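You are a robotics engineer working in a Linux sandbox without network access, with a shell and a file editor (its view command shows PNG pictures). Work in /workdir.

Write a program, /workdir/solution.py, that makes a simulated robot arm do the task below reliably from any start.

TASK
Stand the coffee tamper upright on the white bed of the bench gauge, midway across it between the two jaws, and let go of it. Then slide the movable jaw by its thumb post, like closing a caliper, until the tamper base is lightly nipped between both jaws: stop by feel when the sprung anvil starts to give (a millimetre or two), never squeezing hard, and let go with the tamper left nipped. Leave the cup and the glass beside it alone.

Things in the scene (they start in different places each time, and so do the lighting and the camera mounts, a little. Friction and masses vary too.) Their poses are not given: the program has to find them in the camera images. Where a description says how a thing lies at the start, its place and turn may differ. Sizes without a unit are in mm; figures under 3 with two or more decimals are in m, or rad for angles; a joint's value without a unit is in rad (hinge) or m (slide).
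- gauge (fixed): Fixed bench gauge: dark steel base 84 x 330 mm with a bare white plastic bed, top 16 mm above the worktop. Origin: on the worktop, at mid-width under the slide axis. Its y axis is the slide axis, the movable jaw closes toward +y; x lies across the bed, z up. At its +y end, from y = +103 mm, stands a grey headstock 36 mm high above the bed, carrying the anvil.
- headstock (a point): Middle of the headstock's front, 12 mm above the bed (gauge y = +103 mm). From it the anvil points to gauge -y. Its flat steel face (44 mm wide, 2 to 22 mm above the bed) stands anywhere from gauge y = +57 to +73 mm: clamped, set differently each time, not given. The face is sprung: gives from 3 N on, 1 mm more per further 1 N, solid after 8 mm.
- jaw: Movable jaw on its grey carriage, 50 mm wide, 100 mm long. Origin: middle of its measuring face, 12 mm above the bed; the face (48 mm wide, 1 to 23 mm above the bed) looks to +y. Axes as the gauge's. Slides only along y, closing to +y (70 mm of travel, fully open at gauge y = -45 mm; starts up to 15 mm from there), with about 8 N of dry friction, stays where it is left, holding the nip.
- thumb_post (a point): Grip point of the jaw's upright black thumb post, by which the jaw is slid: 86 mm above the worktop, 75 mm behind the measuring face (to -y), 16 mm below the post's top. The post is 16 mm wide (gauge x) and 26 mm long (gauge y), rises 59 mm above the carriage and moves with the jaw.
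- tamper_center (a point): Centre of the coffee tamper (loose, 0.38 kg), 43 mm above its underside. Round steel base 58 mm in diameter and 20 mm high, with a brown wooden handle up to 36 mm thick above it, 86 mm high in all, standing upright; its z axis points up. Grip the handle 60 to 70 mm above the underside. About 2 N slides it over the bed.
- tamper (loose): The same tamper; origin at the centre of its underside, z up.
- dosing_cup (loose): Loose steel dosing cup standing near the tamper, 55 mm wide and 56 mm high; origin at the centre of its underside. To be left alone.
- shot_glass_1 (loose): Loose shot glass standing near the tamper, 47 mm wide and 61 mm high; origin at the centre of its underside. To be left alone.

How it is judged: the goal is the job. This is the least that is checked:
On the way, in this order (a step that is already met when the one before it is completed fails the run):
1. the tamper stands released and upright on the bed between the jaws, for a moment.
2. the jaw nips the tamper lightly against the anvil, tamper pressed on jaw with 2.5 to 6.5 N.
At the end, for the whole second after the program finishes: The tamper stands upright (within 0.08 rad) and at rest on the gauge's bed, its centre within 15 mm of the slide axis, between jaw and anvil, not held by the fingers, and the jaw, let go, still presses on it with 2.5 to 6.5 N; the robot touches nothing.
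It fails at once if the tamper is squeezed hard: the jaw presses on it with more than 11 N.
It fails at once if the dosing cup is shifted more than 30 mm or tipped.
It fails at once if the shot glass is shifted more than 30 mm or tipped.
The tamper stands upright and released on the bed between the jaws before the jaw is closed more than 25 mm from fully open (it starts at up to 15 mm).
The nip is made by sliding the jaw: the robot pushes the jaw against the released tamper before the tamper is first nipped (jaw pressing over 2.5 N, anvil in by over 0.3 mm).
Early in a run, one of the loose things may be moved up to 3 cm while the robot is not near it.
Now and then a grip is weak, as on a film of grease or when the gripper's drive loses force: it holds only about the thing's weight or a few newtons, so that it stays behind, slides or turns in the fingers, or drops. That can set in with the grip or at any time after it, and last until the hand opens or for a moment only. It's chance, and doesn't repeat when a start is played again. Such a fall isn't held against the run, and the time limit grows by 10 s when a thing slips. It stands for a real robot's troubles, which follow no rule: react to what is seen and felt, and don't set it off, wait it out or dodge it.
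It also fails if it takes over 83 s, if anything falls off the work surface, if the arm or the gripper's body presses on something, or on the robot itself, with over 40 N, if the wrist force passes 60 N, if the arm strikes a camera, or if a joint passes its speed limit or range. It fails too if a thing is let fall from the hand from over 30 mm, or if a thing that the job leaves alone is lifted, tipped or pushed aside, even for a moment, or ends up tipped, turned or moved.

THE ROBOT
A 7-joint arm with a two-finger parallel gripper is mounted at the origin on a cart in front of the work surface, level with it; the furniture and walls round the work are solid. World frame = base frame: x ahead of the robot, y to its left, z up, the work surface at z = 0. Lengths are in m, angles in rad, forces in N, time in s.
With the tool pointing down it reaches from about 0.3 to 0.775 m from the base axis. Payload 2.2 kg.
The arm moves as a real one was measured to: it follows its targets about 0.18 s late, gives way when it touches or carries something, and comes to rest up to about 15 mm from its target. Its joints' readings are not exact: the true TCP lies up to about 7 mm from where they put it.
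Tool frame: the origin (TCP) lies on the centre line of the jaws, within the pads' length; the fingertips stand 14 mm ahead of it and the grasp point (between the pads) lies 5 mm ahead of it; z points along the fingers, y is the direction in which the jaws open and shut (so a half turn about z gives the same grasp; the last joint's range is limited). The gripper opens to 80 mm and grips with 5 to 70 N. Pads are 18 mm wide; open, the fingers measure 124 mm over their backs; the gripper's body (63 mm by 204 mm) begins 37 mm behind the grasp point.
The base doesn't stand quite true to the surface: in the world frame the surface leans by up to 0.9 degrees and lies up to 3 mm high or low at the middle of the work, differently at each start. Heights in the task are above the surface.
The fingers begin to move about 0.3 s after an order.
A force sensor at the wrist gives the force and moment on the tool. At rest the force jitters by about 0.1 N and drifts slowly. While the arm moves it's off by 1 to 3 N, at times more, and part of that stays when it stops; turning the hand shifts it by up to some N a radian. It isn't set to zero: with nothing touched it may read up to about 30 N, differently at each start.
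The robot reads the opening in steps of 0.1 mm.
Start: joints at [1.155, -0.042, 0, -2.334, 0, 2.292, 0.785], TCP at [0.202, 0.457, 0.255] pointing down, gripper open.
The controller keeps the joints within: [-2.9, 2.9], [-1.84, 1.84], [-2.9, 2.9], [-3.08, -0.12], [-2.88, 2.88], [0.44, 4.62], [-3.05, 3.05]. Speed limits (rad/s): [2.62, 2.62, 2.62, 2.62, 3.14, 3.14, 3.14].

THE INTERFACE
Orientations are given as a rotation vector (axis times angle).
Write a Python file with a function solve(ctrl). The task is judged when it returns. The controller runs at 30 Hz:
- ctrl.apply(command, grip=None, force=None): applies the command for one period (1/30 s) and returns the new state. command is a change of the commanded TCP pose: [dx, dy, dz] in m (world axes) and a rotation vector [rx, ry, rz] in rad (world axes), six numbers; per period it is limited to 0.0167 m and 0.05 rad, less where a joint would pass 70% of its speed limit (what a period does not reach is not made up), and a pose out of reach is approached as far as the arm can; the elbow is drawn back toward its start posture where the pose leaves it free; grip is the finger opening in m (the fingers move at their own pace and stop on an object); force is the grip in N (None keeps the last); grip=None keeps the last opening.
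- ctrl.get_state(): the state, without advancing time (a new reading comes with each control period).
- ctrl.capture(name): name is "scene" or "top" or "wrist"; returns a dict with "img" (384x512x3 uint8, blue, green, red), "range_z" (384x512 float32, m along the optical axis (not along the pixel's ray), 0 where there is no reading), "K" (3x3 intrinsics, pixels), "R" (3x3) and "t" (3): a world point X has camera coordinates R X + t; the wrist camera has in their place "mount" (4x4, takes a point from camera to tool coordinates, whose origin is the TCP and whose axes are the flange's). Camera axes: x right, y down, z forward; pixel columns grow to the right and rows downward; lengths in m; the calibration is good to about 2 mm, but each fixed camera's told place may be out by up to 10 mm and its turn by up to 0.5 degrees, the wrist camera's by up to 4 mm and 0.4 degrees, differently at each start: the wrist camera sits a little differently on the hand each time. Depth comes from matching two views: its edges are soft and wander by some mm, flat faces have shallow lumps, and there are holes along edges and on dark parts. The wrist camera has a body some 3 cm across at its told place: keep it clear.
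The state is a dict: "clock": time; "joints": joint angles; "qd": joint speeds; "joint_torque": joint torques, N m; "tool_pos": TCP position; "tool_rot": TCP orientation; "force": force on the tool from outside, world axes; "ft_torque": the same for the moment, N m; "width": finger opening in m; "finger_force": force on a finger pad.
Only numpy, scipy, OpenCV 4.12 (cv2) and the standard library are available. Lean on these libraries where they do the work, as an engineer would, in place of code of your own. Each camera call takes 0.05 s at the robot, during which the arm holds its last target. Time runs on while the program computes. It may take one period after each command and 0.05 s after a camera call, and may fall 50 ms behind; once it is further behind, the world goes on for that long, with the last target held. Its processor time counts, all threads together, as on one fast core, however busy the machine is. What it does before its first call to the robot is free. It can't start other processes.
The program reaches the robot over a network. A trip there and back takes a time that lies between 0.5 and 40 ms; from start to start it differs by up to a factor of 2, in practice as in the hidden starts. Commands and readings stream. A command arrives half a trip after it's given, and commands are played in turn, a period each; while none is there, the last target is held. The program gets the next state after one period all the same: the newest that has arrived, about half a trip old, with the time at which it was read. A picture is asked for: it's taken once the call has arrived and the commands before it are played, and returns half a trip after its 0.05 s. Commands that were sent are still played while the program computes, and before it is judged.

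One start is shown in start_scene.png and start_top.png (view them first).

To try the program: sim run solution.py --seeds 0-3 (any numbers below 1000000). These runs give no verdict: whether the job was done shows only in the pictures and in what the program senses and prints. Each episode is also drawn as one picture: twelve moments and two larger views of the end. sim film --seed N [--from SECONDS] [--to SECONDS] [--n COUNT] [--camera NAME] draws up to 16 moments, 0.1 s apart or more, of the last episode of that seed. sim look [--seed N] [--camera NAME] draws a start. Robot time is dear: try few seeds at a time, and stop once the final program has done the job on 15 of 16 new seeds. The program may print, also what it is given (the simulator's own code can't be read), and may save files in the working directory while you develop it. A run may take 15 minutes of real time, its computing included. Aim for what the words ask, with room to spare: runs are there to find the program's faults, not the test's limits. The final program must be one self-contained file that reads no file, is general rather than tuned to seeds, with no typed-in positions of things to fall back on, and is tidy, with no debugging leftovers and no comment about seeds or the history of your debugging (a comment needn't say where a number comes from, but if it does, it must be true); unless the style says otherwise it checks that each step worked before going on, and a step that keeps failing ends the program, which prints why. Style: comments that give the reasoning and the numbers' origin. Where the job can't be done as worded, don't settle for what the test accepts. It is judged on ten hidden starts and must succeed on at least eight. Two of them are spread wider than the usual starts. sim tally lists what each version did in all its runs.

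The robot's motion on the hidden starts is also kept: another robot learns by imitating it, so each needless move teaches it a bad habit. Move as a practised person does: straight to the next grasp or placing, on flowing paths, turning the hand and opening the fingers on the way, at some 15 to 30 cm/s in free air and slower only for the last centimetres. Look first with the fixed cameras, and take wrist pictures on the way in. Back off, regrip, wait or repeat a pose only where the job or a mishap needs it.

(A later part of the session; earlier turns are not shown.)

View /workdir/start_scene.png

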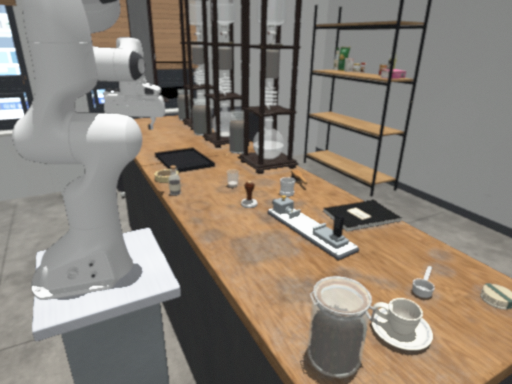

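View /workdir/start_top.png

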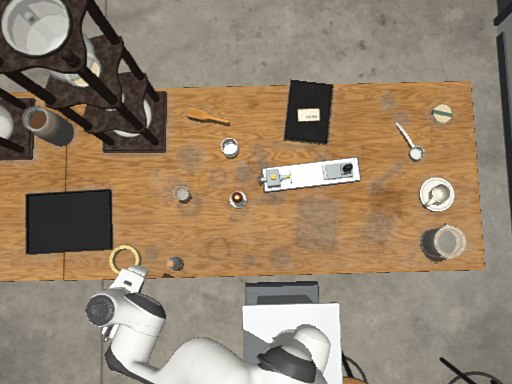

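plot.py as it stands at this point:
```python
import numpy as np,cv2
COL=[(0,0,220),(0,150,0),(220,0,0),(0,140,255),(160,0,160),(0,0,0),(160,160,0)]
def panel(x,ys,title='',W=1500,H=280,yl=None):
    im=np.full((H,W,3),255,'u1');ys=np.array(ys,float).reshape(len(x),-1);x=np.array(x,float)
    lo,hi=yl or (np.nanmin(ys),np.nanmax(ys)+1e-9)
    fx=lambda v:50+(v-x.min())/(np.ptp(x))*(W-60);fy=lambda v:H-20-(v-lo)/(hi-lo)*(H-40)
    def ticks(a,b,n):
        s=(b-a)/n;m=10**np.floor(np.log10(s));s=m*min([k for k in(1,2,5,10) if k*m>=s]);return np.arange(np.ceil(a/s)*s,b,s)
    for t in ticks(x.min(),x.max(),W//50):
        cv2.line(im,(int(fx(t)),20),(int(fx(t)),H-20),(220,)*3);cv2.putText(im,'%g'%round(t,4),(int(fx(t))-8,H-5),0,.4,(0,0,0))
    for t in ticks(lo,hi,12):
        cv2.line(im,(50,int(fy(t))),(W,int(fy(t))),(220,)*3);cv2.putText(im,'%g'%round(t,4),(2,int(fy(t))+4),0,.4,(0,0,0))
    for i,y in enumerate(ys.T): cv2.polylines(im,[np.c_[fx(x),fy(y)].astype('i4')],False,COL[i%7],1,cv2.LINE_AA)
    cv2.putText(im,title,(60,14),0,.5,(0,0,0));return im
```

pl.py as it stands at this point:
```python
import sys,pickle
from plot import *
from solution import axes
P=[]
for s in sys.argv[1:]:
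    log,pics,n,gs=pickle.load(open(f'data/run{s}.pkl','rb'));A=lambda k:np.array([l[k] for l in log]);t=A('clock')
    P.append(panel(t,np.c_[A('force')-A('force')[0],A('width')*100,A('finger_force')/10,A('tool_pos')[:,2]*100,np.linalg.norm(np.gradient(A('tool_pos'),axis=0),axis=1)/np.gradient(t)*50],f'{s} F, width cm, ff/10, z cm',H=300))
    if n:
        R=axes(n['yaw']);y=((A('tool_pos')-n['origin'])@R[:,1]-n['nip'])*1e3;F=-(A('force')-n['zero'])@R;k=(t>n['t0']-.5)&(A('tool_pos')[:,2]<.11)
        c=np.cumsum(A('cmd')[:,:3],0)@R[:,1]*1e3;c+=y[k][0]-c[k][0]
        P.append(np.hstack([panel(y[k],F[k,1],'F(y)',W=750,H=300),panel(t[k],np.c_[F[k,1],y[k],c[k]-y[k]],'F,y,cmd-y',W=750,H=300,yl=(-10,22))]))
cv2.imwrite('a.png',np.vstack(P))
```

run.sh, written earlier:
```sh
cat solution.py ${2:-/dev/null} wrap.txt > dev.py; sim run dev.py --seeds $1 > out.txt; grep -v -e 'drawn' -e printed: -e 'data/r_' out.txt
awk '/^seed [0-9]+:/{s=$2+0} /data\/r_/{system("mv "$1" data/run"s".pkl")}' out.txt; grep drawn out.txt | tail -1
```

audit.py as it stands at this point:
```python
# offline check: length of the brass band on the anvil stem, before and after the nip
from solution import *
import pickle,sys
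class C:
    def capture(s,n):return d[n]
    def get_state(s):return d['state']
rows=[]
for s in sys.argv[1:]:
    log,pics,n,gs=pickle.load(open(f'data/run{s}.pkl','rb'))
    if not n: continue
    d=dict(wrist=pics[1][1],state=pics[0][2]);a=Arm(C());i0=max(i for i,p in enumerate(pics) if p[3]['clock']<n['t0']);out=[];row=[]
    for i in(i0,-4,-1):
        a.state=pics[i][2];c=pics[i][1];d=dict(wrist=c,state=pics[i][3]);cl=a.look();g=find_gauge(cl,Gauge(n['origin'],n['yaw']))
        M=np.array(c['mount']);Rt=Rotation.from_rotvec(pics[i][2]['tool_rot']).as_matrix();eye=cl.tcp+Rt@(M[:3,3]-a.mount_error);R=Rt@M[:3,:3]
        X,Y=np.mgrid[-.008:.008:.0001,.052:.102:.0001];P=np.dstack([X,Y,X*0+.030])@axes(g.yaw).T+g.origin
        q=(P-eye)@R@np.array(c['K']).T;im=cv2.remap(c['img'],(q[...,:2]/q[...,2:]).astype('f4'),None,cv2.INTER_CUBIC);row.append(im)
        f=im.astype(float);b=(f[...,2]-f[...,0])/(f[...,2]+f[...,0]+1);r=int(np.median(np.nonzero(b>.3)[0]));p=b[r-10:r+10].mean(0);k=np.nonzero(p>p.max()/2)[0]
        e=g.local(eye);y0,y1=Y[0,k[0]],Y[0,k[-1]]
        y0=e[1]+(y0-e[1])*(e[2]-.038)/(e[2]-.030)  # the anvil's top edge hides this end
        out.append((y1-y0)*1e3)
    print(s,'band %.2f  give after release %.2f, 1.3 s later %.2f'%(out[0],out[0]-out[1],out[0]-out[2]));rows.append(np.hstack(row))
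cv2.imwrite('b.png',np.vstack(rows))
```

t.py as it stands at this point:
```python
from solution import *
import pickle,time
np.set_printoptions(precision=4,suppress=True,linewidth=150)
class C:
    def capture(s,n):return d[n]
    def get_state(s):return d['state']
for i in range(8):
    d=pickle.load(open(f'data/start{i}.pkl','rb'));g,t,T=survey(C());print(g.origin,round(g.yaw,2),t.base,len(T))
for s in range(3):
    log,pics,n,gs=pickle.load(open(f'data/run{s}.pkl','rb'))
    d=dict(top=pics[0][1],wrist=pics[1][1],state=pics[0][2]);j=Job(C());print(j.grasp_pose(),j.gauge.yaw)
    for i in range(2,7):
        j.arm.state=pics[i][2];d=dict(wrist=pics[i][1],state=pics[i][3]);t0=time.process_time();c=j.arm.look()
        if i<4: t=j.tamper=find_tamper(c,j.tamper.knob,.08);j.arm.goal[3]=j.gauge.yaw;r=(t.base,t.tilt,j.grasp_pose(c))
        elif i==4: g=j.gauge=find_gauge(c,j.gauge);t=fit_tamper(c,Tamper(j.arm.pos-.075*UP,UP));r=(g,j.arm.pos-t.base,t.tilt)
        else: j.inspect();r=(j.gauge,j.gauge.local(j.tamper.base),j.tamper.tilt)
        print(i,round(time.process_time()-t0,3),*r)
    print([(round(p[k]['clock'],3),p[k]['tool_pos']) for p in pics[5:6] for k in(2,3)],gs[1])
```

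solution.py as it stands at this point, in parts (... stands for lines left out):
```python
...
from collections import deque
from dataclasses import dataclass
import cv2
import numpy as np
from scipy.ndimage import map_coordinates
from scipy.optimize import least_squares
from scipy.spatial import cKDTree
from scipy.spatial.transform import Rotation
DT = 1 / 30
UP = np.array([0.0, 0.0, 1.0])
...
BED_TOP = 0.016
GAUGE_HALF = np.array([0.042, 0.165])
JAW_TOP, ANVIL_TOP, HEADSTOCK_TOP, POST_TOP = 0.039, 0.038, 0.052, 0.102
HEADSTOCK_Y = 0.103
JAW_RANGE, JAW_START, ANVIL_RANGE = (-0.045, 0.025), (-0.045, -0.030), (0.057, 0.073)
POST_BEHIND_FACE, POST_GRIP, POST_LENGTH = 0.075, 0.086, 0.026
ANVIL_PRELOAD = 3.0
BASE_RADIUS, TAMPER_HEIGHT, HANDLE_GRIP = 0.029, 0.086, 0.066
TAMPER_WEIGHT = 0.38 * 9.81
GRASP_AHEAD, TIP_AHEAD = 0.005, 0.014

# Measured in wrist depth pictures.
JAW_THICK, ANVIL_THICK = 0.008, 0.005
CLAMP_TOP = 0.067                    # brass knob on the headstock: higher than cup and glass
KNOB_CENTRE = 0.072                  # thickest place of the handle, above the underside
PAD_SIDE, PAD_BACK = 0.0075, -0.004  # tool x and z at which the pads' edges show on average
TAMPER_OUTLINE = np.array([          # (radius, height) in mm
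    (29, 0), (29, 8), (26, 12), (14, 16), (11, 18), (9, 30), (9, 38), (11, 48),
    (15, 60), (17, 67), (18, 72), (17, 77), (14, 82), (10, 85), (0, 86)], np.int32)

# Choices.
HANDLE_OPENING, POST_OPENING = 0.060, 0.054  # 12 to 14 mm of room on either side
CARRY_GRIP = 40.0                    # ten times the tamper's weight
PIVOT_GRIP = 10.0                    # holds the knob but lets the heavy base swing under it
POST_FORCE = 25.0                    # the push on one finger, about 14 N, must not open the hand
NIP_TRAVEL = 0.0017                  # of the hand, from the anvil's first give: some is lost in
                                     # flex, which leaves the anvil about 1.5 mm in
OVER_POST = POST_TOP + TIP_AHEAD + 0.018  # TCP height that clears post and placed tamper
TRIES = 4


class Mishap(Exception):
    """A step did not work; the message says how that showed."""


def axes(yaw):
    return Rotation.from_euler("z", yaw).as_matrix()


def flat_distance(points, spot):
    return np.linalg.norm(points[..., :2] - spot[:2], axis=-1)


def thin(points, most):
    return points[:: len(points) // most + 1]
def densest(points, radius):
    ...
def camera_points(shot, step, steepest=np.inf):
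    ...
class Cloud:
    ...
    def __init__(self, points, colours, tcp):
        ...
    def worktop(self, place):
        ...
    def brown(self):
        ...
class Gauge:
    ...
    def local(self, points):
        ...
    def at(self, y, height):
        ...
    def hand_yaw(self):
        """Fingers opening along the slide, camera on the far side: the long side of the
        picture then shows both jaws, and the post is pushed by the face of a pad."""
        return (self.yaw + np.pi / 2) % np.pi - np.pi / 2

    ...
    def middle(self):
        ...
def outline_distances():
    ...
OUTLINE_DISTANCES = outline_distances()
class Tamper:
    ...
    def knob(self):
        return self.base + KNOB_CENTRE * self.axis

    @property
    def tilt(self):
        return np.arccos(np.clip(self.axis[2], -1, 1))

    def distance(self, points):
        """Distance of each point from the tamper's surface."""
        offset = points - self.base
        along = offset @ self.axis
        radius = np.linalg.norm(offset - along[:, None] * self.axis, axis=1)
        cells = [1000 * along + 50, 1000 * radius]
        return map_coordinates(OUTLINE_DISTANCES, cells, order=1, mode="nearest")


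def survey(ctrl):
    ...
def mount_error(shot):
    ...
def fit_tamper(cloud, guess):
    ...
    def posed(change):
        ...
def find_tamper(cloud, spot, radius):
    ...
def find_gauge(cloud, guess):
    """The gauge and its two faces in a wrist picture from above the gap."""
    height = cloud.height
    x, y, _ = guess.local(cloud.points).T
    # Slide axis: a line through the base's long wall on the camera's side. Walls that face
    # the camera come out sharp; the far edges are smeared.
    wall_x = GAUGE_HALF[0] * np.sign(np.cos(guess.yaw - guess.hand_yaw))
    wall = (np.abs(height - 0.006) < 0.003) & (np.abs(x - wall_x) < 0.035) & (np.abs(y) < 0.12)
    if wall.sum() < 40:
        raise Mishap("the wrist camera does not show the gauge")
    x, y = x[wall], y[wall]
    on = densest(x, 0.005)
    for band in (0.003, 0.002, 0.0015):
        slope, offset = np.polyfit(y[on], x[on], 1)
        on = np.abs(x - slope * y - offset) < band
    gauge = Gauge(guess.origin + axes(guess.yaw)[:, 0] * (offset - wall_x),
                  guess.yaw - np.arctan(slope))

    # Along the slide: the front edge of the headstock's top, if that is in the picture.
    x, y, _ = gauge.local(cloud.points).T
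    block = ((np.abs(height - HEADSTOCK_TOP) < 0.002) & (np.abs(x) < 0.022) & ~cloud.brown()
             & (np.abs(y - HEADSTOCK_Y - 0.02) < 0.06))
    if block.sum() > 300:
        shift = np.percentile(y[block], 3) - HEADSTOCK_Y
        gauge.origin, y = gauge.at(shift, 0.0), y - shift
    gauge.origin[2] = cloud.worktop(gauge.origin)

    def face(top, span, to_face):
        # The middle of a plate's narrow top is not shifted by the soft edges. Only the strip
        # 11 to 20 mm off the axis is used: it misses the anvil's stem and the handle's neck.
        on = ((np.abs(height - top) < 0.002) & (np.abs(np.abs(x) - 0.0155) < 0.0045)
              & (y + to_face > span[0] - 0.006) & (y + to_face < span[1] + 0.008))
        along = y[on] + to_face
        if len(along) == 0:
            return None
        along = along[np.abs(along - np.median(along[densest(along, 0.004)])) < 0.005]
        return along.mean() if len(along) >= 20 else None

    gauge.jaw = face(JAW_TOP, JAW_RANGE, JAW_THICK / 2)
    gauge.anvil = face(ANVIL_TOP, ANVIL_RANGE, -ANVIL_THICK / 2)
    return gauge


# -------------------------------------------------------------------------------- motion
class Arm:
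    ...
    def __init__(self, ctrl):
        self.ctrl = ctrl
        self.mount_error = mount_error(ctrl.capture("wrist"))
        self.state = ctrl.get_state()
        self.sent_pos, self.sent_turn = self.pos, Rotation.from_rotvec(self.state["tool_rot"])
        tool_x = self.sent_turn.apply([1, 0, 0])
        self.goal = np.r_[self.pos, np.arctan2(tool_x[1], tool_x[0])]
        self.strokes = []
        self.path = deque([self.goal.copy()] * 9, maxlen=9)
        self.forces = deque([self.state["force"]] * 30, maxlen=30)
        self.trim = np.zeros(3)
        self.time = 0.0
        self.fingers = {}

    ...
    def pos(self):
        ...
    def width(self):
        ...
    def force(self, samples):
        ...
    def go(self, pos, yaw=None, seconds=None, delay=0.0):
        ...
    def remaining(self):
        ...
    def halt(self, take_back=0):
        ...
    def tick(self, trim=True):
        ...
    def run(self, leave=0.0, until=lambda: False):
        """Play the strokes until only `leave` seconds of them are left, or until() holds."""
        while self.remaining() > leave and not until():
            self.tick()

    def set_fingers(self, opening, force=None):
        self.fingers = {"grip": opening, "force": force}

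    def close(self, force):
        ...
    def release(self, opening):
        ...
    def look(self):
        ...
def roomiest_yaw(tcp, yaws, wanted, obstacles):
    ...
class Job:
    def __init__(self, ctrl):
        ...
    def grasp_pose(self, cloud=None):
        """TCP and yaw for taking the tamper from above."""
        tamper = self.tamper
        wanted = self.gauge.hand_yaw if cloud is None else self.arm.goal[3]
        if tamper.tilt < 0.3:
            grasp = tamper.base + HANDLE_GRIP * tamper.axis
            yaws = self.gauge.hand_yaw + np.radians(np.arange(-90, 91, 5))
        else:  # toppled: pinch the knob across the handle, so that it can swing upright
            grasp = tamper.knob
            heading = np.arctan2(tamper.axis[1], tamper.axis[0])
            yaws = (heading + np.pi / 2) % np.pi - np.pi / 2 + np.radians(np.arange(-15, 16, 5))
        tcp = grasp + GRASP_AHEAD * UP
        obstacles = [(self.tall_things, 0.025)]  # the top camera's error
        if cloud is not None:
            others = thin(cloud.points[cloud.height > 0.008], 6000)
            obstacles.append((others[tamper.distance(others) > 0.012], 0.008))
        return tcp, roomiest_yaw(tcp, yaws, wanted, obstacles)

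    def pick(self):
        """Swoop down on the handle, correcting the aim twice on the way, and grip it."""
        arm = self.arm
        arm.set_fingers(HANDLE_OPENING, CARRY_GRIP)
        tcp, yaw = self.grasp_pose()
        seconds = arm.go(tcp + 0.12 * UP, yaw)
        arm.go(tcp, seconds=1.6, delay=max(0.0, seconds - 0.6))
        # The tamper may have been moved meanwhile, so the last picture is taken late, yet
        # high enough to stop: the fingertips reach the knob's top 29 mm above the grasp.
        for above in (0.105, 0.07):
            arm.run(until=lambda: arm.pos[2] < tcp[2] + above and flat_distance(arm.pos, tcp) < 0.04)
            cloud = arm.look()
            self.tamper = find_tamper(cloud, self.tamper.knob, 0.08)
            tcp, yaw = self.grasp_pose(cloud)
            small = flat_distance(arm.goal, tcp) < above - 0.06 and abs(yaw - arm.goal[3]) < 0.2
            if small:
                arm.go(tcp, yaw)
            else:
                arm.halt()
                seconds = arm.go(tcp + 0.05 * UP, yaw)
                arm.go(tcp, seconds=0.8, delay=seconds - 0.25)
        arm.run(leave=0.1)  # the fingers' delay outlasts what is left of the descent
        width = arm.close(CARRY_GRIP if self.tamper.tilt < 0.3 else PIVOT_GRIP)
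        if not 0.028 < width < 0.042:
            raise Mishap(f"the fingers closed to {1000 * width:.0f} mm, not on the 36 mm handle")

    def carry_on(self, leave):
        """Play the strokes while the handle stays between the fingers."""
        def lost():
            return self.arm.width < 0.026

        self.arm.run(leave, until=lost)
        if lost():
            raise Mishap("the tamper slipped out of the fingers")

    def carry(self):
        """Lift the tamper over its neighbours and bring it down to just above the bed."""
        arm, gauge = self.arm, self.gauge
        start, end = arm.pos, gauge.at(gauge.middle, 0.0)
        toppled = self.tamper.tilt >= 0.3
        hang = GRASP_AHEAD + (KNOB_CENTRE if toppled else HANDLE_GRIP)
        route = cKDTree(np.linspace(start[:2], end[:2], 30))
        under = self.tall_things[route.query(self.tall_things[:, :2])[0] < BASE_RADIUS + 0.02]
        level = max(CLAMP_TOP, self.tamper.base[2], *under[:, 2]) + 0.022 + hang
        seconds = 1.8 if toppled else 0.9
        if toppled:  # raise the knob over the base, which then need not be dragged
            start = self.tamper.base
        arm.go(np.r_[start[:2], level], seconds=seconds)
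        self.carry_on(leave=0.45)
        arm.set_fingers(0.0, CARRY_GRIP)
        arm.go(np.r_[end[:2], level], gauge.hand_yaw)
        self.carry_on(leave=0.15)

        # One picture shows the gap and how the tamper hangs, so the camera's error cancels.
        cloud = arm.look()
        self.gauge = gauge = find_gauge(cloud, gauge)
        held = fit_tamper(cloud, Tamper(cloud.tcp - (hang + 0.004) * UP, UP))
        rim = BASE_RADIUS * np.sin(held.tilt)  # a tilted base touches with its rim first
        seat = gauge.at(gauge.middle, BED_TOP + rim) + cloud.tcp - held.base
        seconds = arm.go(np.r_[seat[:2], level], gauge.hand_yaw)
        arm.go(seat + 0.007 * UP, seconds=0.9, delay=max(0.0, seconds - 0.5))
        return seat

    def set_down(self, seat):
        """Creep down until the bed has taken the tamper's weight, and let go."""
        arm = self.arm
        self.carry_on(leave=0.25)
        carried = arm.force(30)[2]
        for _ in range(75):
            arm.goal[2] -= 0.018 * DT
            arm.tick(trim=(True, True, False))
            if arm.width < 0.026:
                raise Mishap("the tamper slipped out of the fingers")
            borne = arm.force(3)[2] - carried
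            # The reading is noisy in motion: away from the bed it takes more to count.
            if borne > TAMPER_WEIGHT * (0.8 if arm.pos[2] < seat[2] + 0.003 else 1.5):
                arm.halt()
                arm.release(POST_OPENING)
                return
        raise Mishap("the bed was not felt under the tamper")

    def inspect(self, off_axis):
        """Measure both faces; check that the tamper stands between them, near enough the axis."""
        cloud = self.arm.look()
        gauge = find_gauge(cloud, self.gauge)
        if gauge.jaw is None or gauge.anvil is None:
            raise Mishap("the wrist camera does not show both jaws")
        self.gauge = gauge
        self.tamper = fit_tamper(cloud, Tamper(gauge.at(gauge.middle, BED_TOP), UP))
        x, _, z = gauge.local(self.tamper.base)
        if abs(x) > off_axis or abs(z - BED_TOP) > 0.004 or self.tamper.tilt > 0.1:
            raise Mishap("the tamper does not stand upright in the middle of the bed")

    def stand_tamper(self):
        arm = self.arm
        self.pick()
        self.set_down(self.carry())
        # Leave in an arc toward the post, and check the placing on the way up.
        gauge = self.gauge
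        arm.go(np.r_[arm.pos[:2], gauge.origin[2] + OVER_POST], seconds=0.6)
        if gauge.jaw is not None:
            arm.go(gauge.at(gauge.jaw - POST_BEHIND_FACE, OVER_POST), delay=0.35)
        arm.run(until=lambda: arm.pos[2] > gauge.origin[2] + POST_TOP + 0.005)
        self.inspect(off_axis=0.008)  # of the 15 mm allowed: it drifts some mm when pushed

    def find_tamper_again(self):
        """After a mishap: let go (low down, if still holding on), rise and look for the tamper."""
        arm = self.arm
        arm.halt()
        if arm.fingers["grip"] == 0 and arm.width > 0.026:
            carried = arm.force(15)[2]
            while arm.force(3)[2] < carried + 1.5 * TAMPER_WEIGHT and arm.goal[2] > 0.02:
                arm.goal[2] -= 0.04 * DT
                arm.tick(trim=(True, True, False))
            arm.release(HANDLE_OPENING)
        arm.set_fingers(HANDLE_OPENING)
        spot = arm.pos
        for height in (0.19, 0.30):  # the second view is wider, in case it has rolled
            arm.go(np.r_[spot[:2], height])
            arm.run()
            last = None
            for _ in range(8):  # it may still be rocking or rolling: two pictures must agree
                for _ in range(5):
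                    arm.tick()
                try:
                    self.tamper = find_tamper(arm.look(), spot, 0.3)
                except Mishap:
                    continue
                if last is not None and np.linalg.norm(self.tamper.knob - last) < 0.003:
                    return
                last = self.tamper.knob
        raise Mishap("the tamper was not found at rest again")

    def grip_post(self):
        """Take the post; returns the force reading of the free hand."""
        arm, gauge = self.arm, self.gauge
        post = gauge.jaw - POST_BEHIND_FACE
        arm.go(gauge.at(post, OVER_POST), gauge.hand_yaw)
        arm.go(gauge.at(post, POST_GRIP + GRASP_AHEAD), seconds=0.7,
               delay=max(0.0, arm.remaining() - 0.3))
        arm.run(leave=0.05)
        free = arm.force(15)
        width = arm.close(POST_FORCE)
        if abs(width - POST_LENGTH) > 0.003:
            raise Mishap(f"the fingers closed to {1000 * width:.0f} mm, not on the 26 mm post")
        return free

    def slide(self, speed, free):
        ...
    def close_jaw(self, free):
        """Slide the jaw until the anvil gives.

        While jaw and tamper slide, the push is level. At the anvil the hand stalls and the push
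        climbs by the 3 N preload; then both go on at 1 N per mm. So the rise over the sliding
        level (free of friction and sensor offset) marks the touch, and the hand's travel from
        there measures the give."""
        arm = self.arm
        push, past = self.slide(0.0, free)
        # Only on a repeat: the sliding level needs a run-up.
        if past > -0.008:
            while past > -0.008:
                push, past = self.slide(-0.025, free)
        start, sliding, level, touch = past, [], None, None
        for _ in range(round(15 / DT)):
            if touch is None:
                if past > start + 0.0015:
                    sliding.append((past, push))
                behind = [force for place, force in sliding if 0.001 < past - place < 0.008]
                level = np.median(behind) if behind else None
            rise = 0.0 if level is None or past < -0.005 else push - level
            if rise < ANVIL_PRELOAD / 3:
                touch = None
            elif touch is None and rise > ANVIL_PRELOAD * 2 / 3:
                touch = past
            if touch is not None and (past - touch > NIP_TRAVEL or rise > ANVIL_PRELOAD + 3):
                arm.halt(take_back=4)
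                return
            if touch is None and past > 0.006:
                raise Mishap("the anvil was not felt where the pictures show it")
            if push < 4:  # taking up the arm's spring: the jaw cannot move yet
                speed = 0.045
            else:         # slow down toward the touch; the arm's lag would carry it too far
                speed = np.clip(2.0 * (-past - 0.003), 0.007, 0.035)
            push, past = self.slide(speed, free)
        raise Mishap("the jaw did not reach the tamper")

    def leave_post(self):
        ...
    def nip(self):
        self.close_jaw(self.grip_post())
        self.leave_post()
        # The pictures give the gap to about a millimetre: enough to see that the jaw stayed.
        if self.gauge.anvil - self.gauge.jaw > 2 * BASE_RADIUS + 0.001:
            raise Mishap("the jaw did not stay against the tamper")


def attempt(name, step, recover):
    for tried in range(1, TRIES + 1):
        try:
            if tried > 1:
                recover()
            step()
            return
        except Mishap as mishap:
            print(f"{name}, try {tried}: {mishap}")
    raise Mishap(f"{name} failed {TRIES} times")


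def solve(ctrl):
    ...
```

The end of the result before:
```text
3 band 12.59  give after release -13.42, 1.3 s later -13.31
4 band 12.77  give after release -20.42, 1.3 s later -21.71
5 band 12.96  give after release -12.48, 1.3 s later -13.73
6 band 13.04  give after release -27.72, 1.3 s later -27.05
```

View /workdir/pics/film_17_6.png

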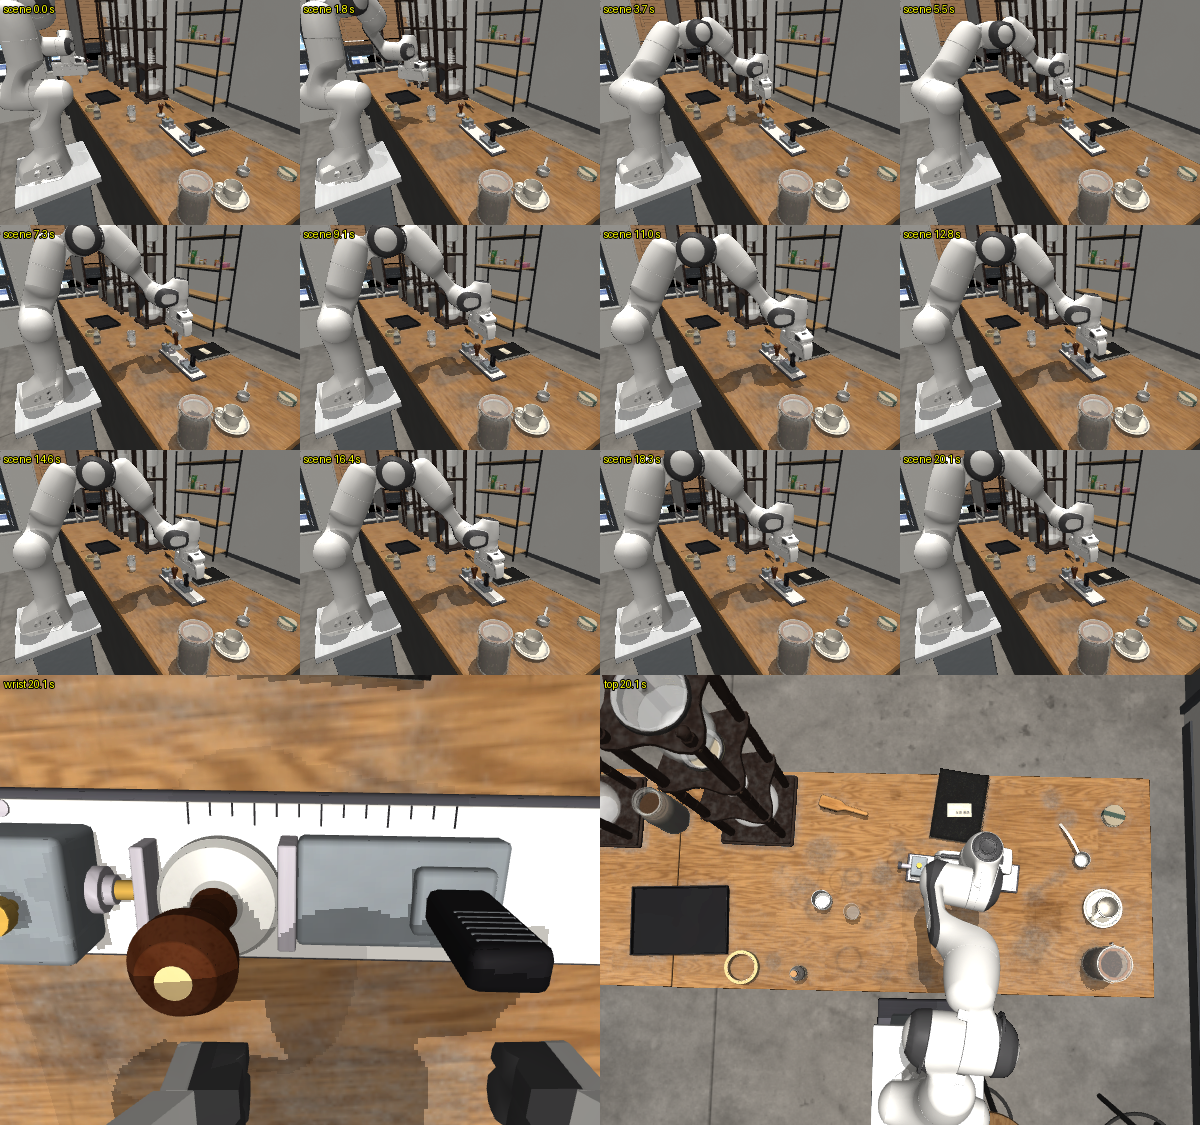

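```bash
cd /workdir; sed -i 's|b=(f\[...,2\]-f\[...,0\])/(f\[...,2\]+f\[...,0\]+1);|b=(f[...,2]-f[...,0])/(f[...,2]+f[...,0]+1)*(f[...,1]>.66*f[...,2]);b=cv2.morphologyEx(b,cv2.MORPH_OPEN,np.ones((25,25)));|' audit.py; python audit.py 3 4 5 6
python - <<'E'
s=open('solution.py').read()
def R(a,b):
    global s
    assert a in s,a
    s=s.replace(a,b)
R("JAW_THICK, ANVIL_THICK = 0.008, 0.005\n","TO_JAW_FACE, TO_ANVIL_FACE = 0.003, -0.002  # gauge y from the middle of each plate's top\n")
R("JAW_THICK / 2","TO_JAW_FACE");R("-ANVIL_THICK / 2","TO_ANVIL_FACE")
R("past > 0.006:","past > 0.007:")
R("2.0 * (-past - 0.003)","2.0 * (-past - 0.002)")
open('solution.py','w').write(s)
E
cat > inject.txt <<'E'

_tick=Arm.tick;_carry=Job.carry;_S={}
def _c(s):
    if not _S: _S.update(g=s.gauge,d=[.05,.09,.14,.03][int(abs(s.gauge.origin[0])*200+.5)%4])
    return _carry(s)
def _t(s,trim=True):
    if 'd' in _S and flat_distance(s.pos,_S['g'].origin)<_S['d']+.07:
        print('  INJECT drop',_S.pop('d'),s.state['clock']);_S['n']=4
    if _S.get('n',0)>0:
        _S['n']-=1;f=s.fingers;s.fingers={'grip':.05};_tick(s,trim);s.fingers=f
    else:_tick(s,trim)
Arm.tick=_t;Job.carry=_c
E
sh run.sh 7-10 inject.txt
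```

```text
3 band 12.69  give after release 1.48, 1.3 s later 1.38
4 band 12.77  give after release 1.31, 1.3 s later 1.38
5 band 12.96  give after release 1.07, 1.3 s later 1.35
6 band 13.04  give after release 1.50, 1.3 s later 1.64
seed 7: ran (33.62 s, 0.23 s of it while the program computed)
  peaks (forces smoothed over 0.04 s; joint_speed as a share of its limit): {'wrist_N': 13.6, 'joint_speed': 0.44}
      INJECT drop 0.09 4.9417
    standing the tamper on the bed, try 1: the tamper slipped out of the fingers
      inspect t=16.3 [ 8.  -1.4 15.8] tilt 0.007 mid 15.6 yaw -0.17
    standing the tamper on the bed, try 2: the tamper does not stand upright in the middle of the bed
      inspect t=23.2 [-0.7 14.4 15.8] tilt 0.008 mid 14.8 yaw -0.17
      inspect t=30.9 [-0.  33.7 15.9] tilt 0.005 mid 33.3 yaw -0.18
    Done: the tamper stands nipped in the gauge.
    END 30.8833
      final look: give 0.10 gap 57.35
    AUDIT give [1.68, 1.92, 1.84] gap [57.19, 56.89, 57.07]
seed 8: ran (26.27 s, 0.23 s of it while the program computed)
  peaks (forces smoothed over 0.04 s; joint_speed as a share of its limit): {'wrist_N': 13.64, 'joint_speed': 0.32}
      INJECT drop 0.05 6.125
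    standing the tamper on the bed, try 1: the tamper slipped out of the fingers
      inspect t=15.3 [ 4.9 11.2 15.7] tilt 0.015 mid 15.6 yaw 0.21
      inspect t=23.5 [ 7.8 44.6 15.2] tilt 0.015 mid 44.1 yaw 0.21
    Done: the tamper stands nipped in the gauge.
    END 23.5417
      final look: give 2.00 gap 57.61
    AUDIT give [1.21, 0.87, 1.43] gap [57.15, 56.89, 57.33]
seed 9: ran (27.87 s, 0.21 s of it while the program computed)
  peaks (forces smoothed over 0.04 s; joint_speed as a share of its limit): {'wrist_N': 13.8, 'joint_speed': 0.23}
      INJECT drop 0.03 6.2583
    standing the tamper on the bed, try 1: the tamper slipped out of the fingers
      inspect t=17.3 [ 0.  14.8 15.8] tilt 0.017 mid 18.1 yaw 0.21
      inspect t=25.2 [-0.2 40.1 15.4] tilt 0.024 mid 39.4 yaw 0.21
    Done: the tamper stands nipped in the gauge.
    END 25.1583
      final look: give -0.42 gap 57.34
    AUDIT give [1.13, 1.09, 0.9] gap [57.73, 57.19, 57.44]
seed 10: ran (32.42 s, 0.21 s of it while the program computed)
  peaks (forces smoothed over 0.04 s; joint_speed as a share of its limit): {'wrist_N': 13.84, 'joint_speed': 0.43}
      INJECT drop 0.05 5.7583
    standing the tamper on the bed, try 1: the tamper slipped out of the fingers
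      inspect t=21.8 [ 6.2 11.9 16.2] tilt 0.011 mid 10.3 yaw -0.23
      inspect t=29.7 [ 8.3 37.9 16. ] tilt 0.014 mid 37.0 yaw -0.23
    Done: the tamper stands nipped in the gauge.
    END 29.6833
      final look: give 1.37 gap 58.73
    AUDIT give [2.06, 1.76, 2.19] gap [58.79, 58.35, 58.87]
4 run
seed 10 drawn, picture: /workdir/pics/film_21_10.png
```

```bash
cd /workdir; cat > sheet.py <<'E'
import pickle,sys
from plot import *
rows=[]
for s in sys.argv[1:]:
    log,pics,n,gs=pickle.load(open(f'data/run{s}.pkl','rb'));ims=[];A=lambda k:np.array([l[k] for l in log]);t=A('clock')
    for p in pics[3:-3][:12]:
        im=cv2.resize(p[1]['img'],(256,192));cv2.putText(im,'%s %.1f'%(s,p[3]['clock']),(3,14),0,.5,(0,255,255));ims.append(im)
    ims+=[ims[0]*0]*(12-len(ims));rows+=[np.hstack(ims[:6]),np.hstack(ims[6:])]
    rows.append(panel(t,np.c_[A('force')-A('force')[0],A('width')*100,A('finger_force')/10,A('tool_pos')[:,2]*100],s,W=1536,H=220))
cv2.imwrite('a.png',np.vstack(rows))
E
python sheet.py 7 9 10; python audit.py 7 8 9 10
```

View /workdir/a.png

```text
7 band 12.88  give after release 1.25, 1.3 s later 1.47
8 band 13.04  give after release 2.09, 1.3 s later 1.94
9 band 12.98  give after release 1.63, 1.3 s later 1.76
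10 band 12.90  give after release 3.85, 1.3 s later 1.78
```

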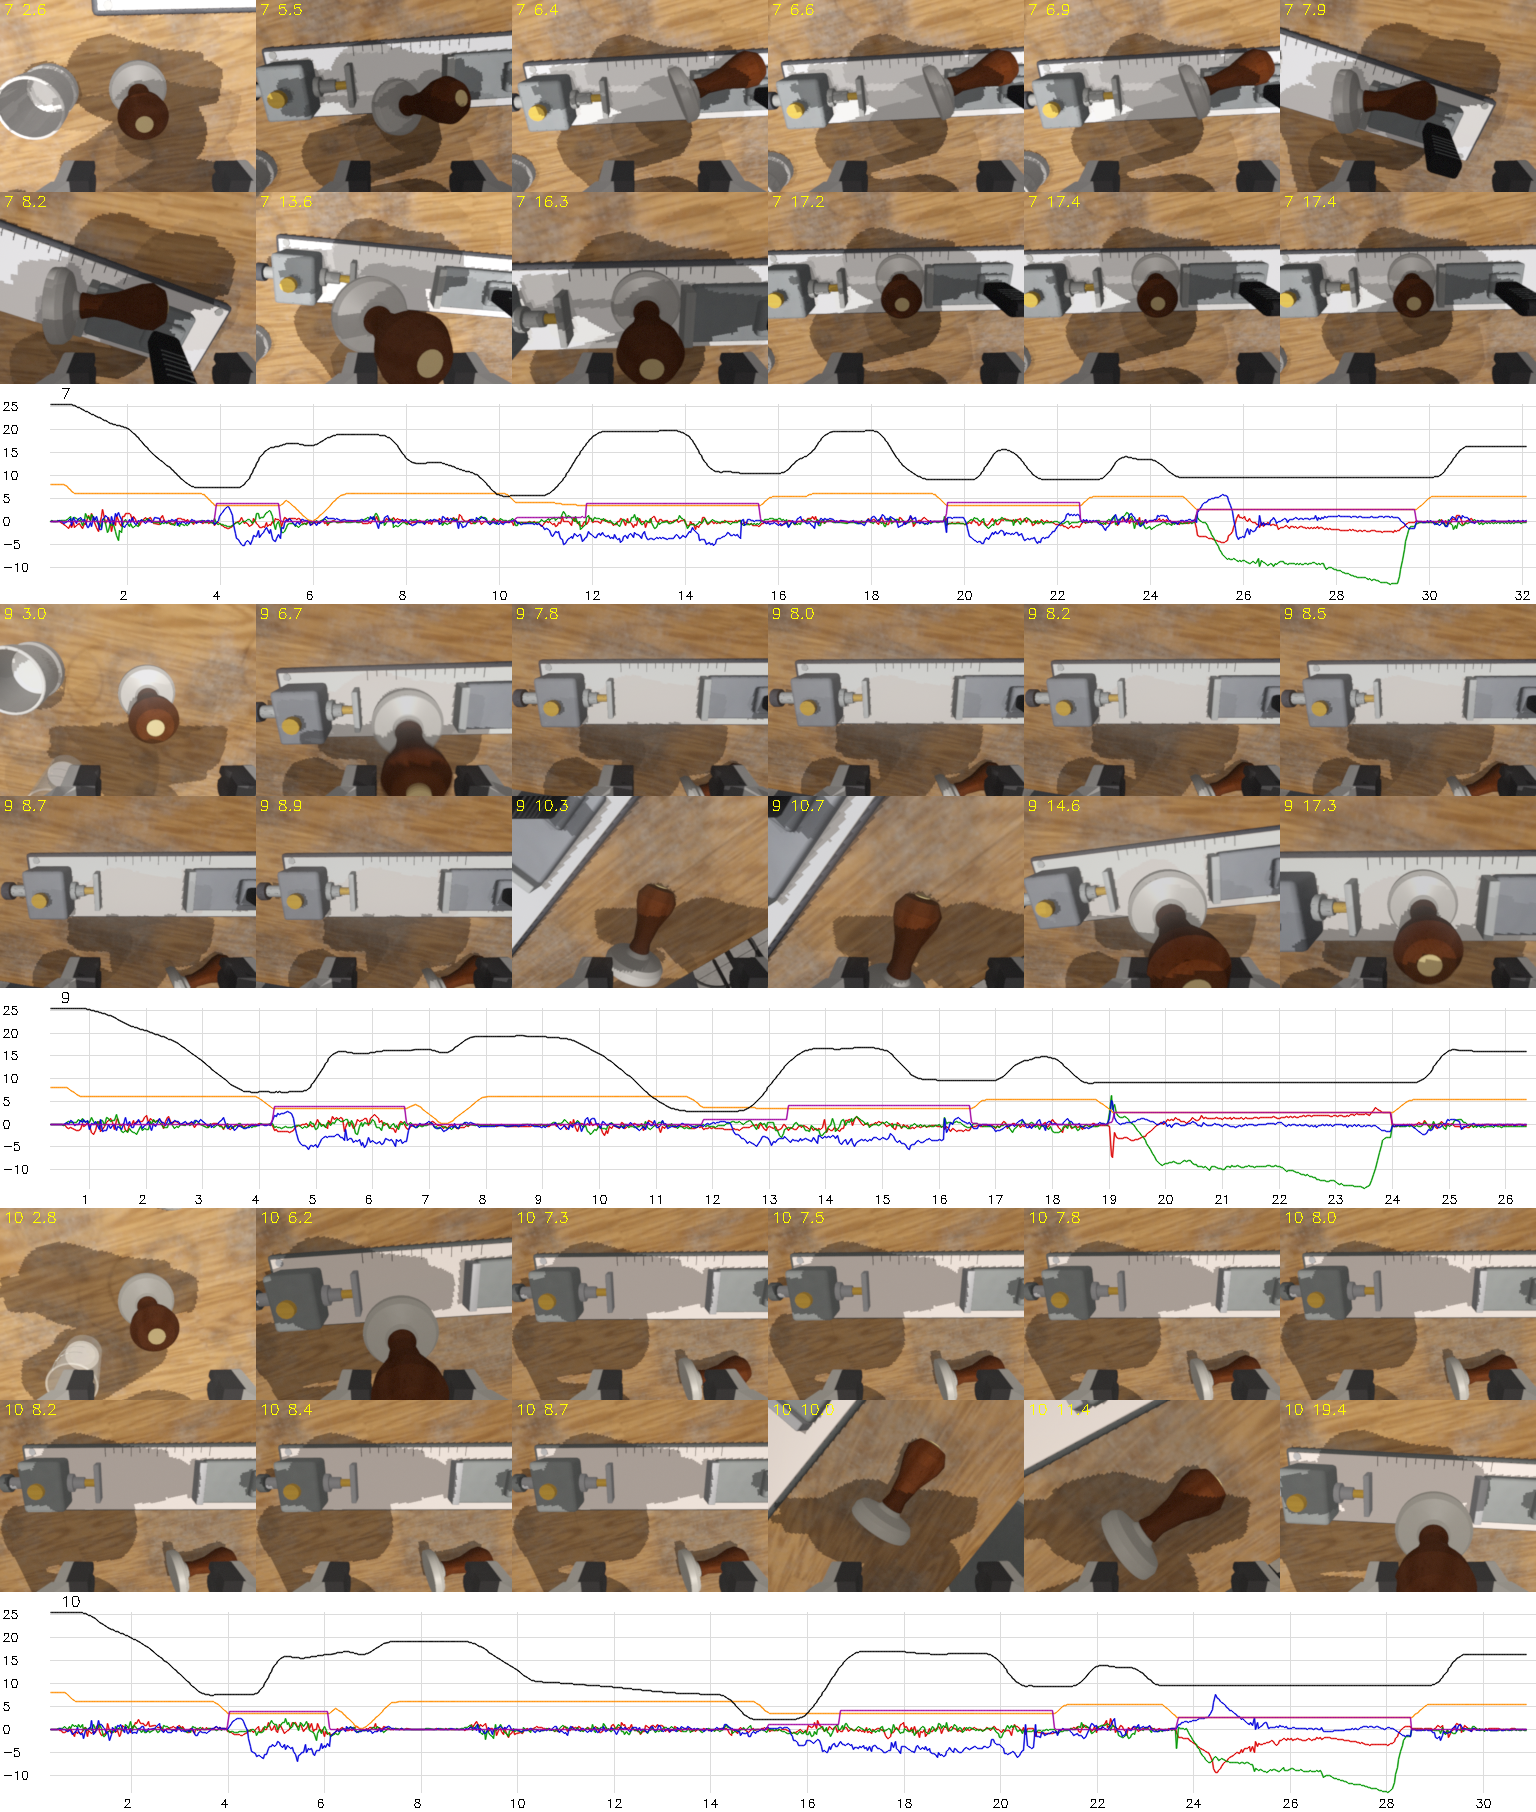

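```bash
cd /workdir; python - <<'E'
s=open('solution.py').read()
def R(a,b):
    global s
    assert s.count(a)==1,a
    s=s.replace(a,b)
R('''NIP_TRAVEL = 0.0017                  # of the hand, from the anvil's first give: some is lost in
                                     # flex, which leaves the anvil about 1.5 mm in
''','''NIP_TRAVEL = 0.0015                  # anvil in by 1.5 mm: 4.5 N, the middle of 2.5 to 6.5 N
PLACED_WITHIN = 0.008                # of the 15 mm allowed off the axis: it drifts when pushed
''')
R('''def flat_distance(''','''def nearest_half_turn(yaw, near):
    """A half turn of the hand gives the same grasp: take the one that needs less turning."""
    return near + (yaw - near + np.pi / 2) % np.pi - np.pi / 2


def flat_distance(''')
R("return (self.yaw + np.pi / 2) % np.pi - np.pi / 2","return nearest_half_turn(self.yaw, 0.0)")
R("(heading + np.pi / 2) % np.pi - np.pi / 2 + np.radians(np.arange(-15, 16, 5))","nearest_half_turn(heading, wanted) + np.radians(np.arange(-15, 16, 5))\n            wanted = yaws.mean()")
R('''    def distance(self, points):''','''    @property
    def toppled(self):
        return self.tilt > 0.3  # less than that, it settles on its base when set down

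    def distance(self, points):''')
R("if tamper.tilt < 0.3:","if not tamper.toppled:")
R("else:  # toppled: pinch","else:  # pinch")
R("CARRY_GRIP if self.tamper.tilt < 0.3 else PIVOT_GRIP","PIVOT_GRIP if self.tamper.toppled else CARRY_GRIP")
R("toppled = self.tamper.tilt >= 0.3","toppled = self.tamper.toppled")
R('''        self.trim = np.zeros(3)
''','''        self.force_offset = np.array(self.state["force"])
        self.trim = np.zeros(3)
''')
R('''not until():
            self.tick()
''','''not until():
            self.tick()
            # 15 N is well over the sensor's error in motion and well under the 40 N limit.
            if self.goal[2] < self.pos[2] and (self.force(2) - self.force_offset)[2] > 15:
                raise Mishap("the hand met something on its way down")
''')
R("self.carry_on(leave=0.15)","self.carry_on(leave=0.25)")
R('''        rim = BASE_RADIUS * np.sin(held.tilt)  # a tilted base touches with its rim first
        seat = gauge.at(gauge.middle, BED_TOP + rim) + cloud.tcp - held.base
''','''        # A tilted tamper touches with its rim first and settles somewhat toward its knob.
        foot = np.r_[(held.base + 0.02 * held.axis)[:2],
                     held.base[2] - BASE_RADIUS * np.sin(held.tilt)]
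        seat = gauge.at(gauge.middle, BED_TOP) + cloud.tcp - foot
''')
R("seconds - 0.5))","seconds - 0.55))")
R('''        x, _, z = gauge.local(self.tamper.base)
        if abs(x) > off_axis or abs(z - BED_TOP) > 0.004 or self.tamper.tilt > 0.1:
''','''        if not self.in_place(off_axis):
''')
R('''    def inspect(self''','''    def in_place(self, off_axis):
        """Whether the tamper, as last seen, stands upright on the bed in the middle of the gap."""
        x, y, z = self.gauge.local(self.tamper.base)
        return (abs(x) < off_axis and abs(y - self.gauge.middle) < 0.010
                and abs(z - BED_TOP) < 0.004 and self.tamper.tilt < 0.08)

    def inspect(self''')
R('''        arm = self.arm
        self.pick()
        self.set_down(self.carry())
        # Leave in an arc toward the post, and check the placing on the way up.
        gauge = self.gauge
''','''        arm, gauge = self.arm, self.gauge
''')
R('''    def stand_tamper(self):
''','''    def leave_tamper(self):
        """Start on the arc to the post; return once the camera is high enough to see both jaws."""
''')
R('''        self.inspect(off_axis=0.008)  # of the 15 mm allowed: it drifts some mm when pushed
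''','''
    def stand_tamper(self):
        if self.in_place(PLACED_WITHIN):  # it slipped out and landed just right
            self.arm.go(self.gauge.at(self.gauge.middle, OVER_POST), self.gauge.hand_yaw)
            self.arm.run()
        else:
            self.pick()
            self.set_down(self.carry())
            self.leave_tamper()
        self.inspect(PLACED_WITHIN)
''')
R('''        # Only on a repeat: the sliding level needs a run-up.
        if past > -0.008:
            while past > -0.008:
                push, past = self.slide(-0.025, free)
''','''        while past > -0.008:  # only on a repeat: finding the sliding level needs a run-up
            push, past = self.slide(-0.025, free)
''')
R('''        # The pictures give the gap to about a millimetre: enough to see that the jaw stayed.
        if self.gauge.anvil - self.gauge.jaw > 2 * BASE_RADIUS + 0.001:''','''        # The nip itself was felt. The picture gives the gap to a millimetre or so, which only
        # shows whether the jaw was knocked back on letting go.
        if self.gauge.anvil - self.gauge.jaw > 2 * BASE_RADIUS + 0.002:''')
R('''            rise = 0.0 if level''','''            # The pictures place the touch to about 3 mm; a rise well before it is the tamper.
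            rise = 0.0 if level''')
R('''        def lost():
            return self.arm.width < 0.026

        self.arm.run(leave, until=lost)
        if lost():
            raise Mishap("the tamper slipped out of the fingers")
''','''        self.arm.run(leave, until=lambda: not self.holding())
        self.check_holding()
''')
R('''    def carry_on(''','''    def holding(self):
        """The gripped handle keeps the fingers about 34 mm apart; without it they shut."""
        return self.arm.fingers["grip"] == 0 and self.arm.width > 0.026

    def check_holding(self):
        if not self.holding():
            raise Mishap("the tamper slipped out of the fingers")

    def carry_on(''')
R('''            if arm.width < 0.026:
                raise Mishap("the tamper slipped out of the fingers")
''','''            self.check_holding()
''')
R('if arm.fingers["grip"] == 0 and arm.width > 0.026:','if self.holding():')
R('''def attempt(name, step, recover):
''','''def attempt(name, step, recover):
    """Do a step; after a mishap recover and do it again, TRIES times in all."""
''')
open('solution.py','w').write(s)
E
cat > inject2.txt <<'E'

_slide=Job.slide;_S={}
def _s(s,v,free):
    p,past=_slide(s,v,free)
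    if 'done' not in _S and p>11:
        _S['done']=1;print('  INJECT weak post',s.arm.state['clock'],past);s.arm.set_fingers(0.0,5.0)
    return p,past
Job.slide=_s
E
sh run.sh 11-12 inject2.txt; python pl.py 11 12; python audit.py 11 12
```

View /workdir/a.png

```text
seed 11: ran (10.06 s, 0.18 s of it while the program computed)
  peaks (forces smoothed over 0.04 s; joint_speed as a share of its limit): {'wrist_N': 6.58, 'joint_speed': 0.23}
    Traceback (most recent call last):
      File "/workdir/dev.py", line 802, in solve
        _solve(w);print('END',ctrl.get_state()['clock'])
        ~~~~~~^^^
      File "/workdir/dev.py", line 761, in solve
        attempt("standing the tamper on the bed", job.stand_tamper, job.find_tamper_again)
        ~~~~~~~^^^^^^^^^^^^^^^^^^^^^^^^^^^^^^^^^^^^^^^^^^^^^^^^^^^^^^^^^^^^^^^^^^^^^^^^^^^
      File "/workdir/dev.py", line 751, in attempt
        step()
        ~~~~^^
      File "/workdir/dev.py", line 632, in stand_tamper
        self.inspect(PLACED_WITHIN)
        ~~~~~~~~~~~~^^^^^^^^^^^^^^^
    TypeError: solve.<locals>.in2() takes 1 positional argument but 2 were given
    
seed 12: ran (10.37 s, 0.17 s of it while the program computed)
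  peaks (forces smoothed over 0.04 s; joint_speed as a share of its limit): {'wrist_N': 4.84, 'joint_speed': 0.23}
    Traceback (most recent call last):
      File "/workdir/dev.py", line 802, in solve
        _solve(w);print('END',ctrl.get_state()['clock'])
        ~~~~~~^^^
      File "/workdir/dev.py", line 761, in solve
        attempt("standing the tamper on the bed", job.stand_tamper, job.find_tamper_again)
        ~~~~~~~^^^^^^^^^^^^^^^^^^^^^^^^^^^^^^^^^^^^^^^^^^^^^^^^^^^^^^^^^^^^^^^^^^^^^^^^^^^
      File "/workdir/dev.py", line 751, in attempt
        step()
        ~~~~^^
      File "/workdir/dev.py", line 632, in stand_tamper
        self.inspect(PLACED_WITHIN)
        ~~~~~~~~~~~~^^^^^^^^^^^^^^^
    TypeError: solve.<locals>.in2() takes 1 positional argument but 2 were given
    
2 run
seed 12 drawn, picture: /workdir/pics/film_23_12.png
Traceback (most recent call last):
  File "/workdir/audit.py", line 22, in <module>
    cv2.imwrite('b.png',np.vstack(rows))
                        ~~~~~~~~~^^^^^^
ValueError: need at least one array to concatenate
```

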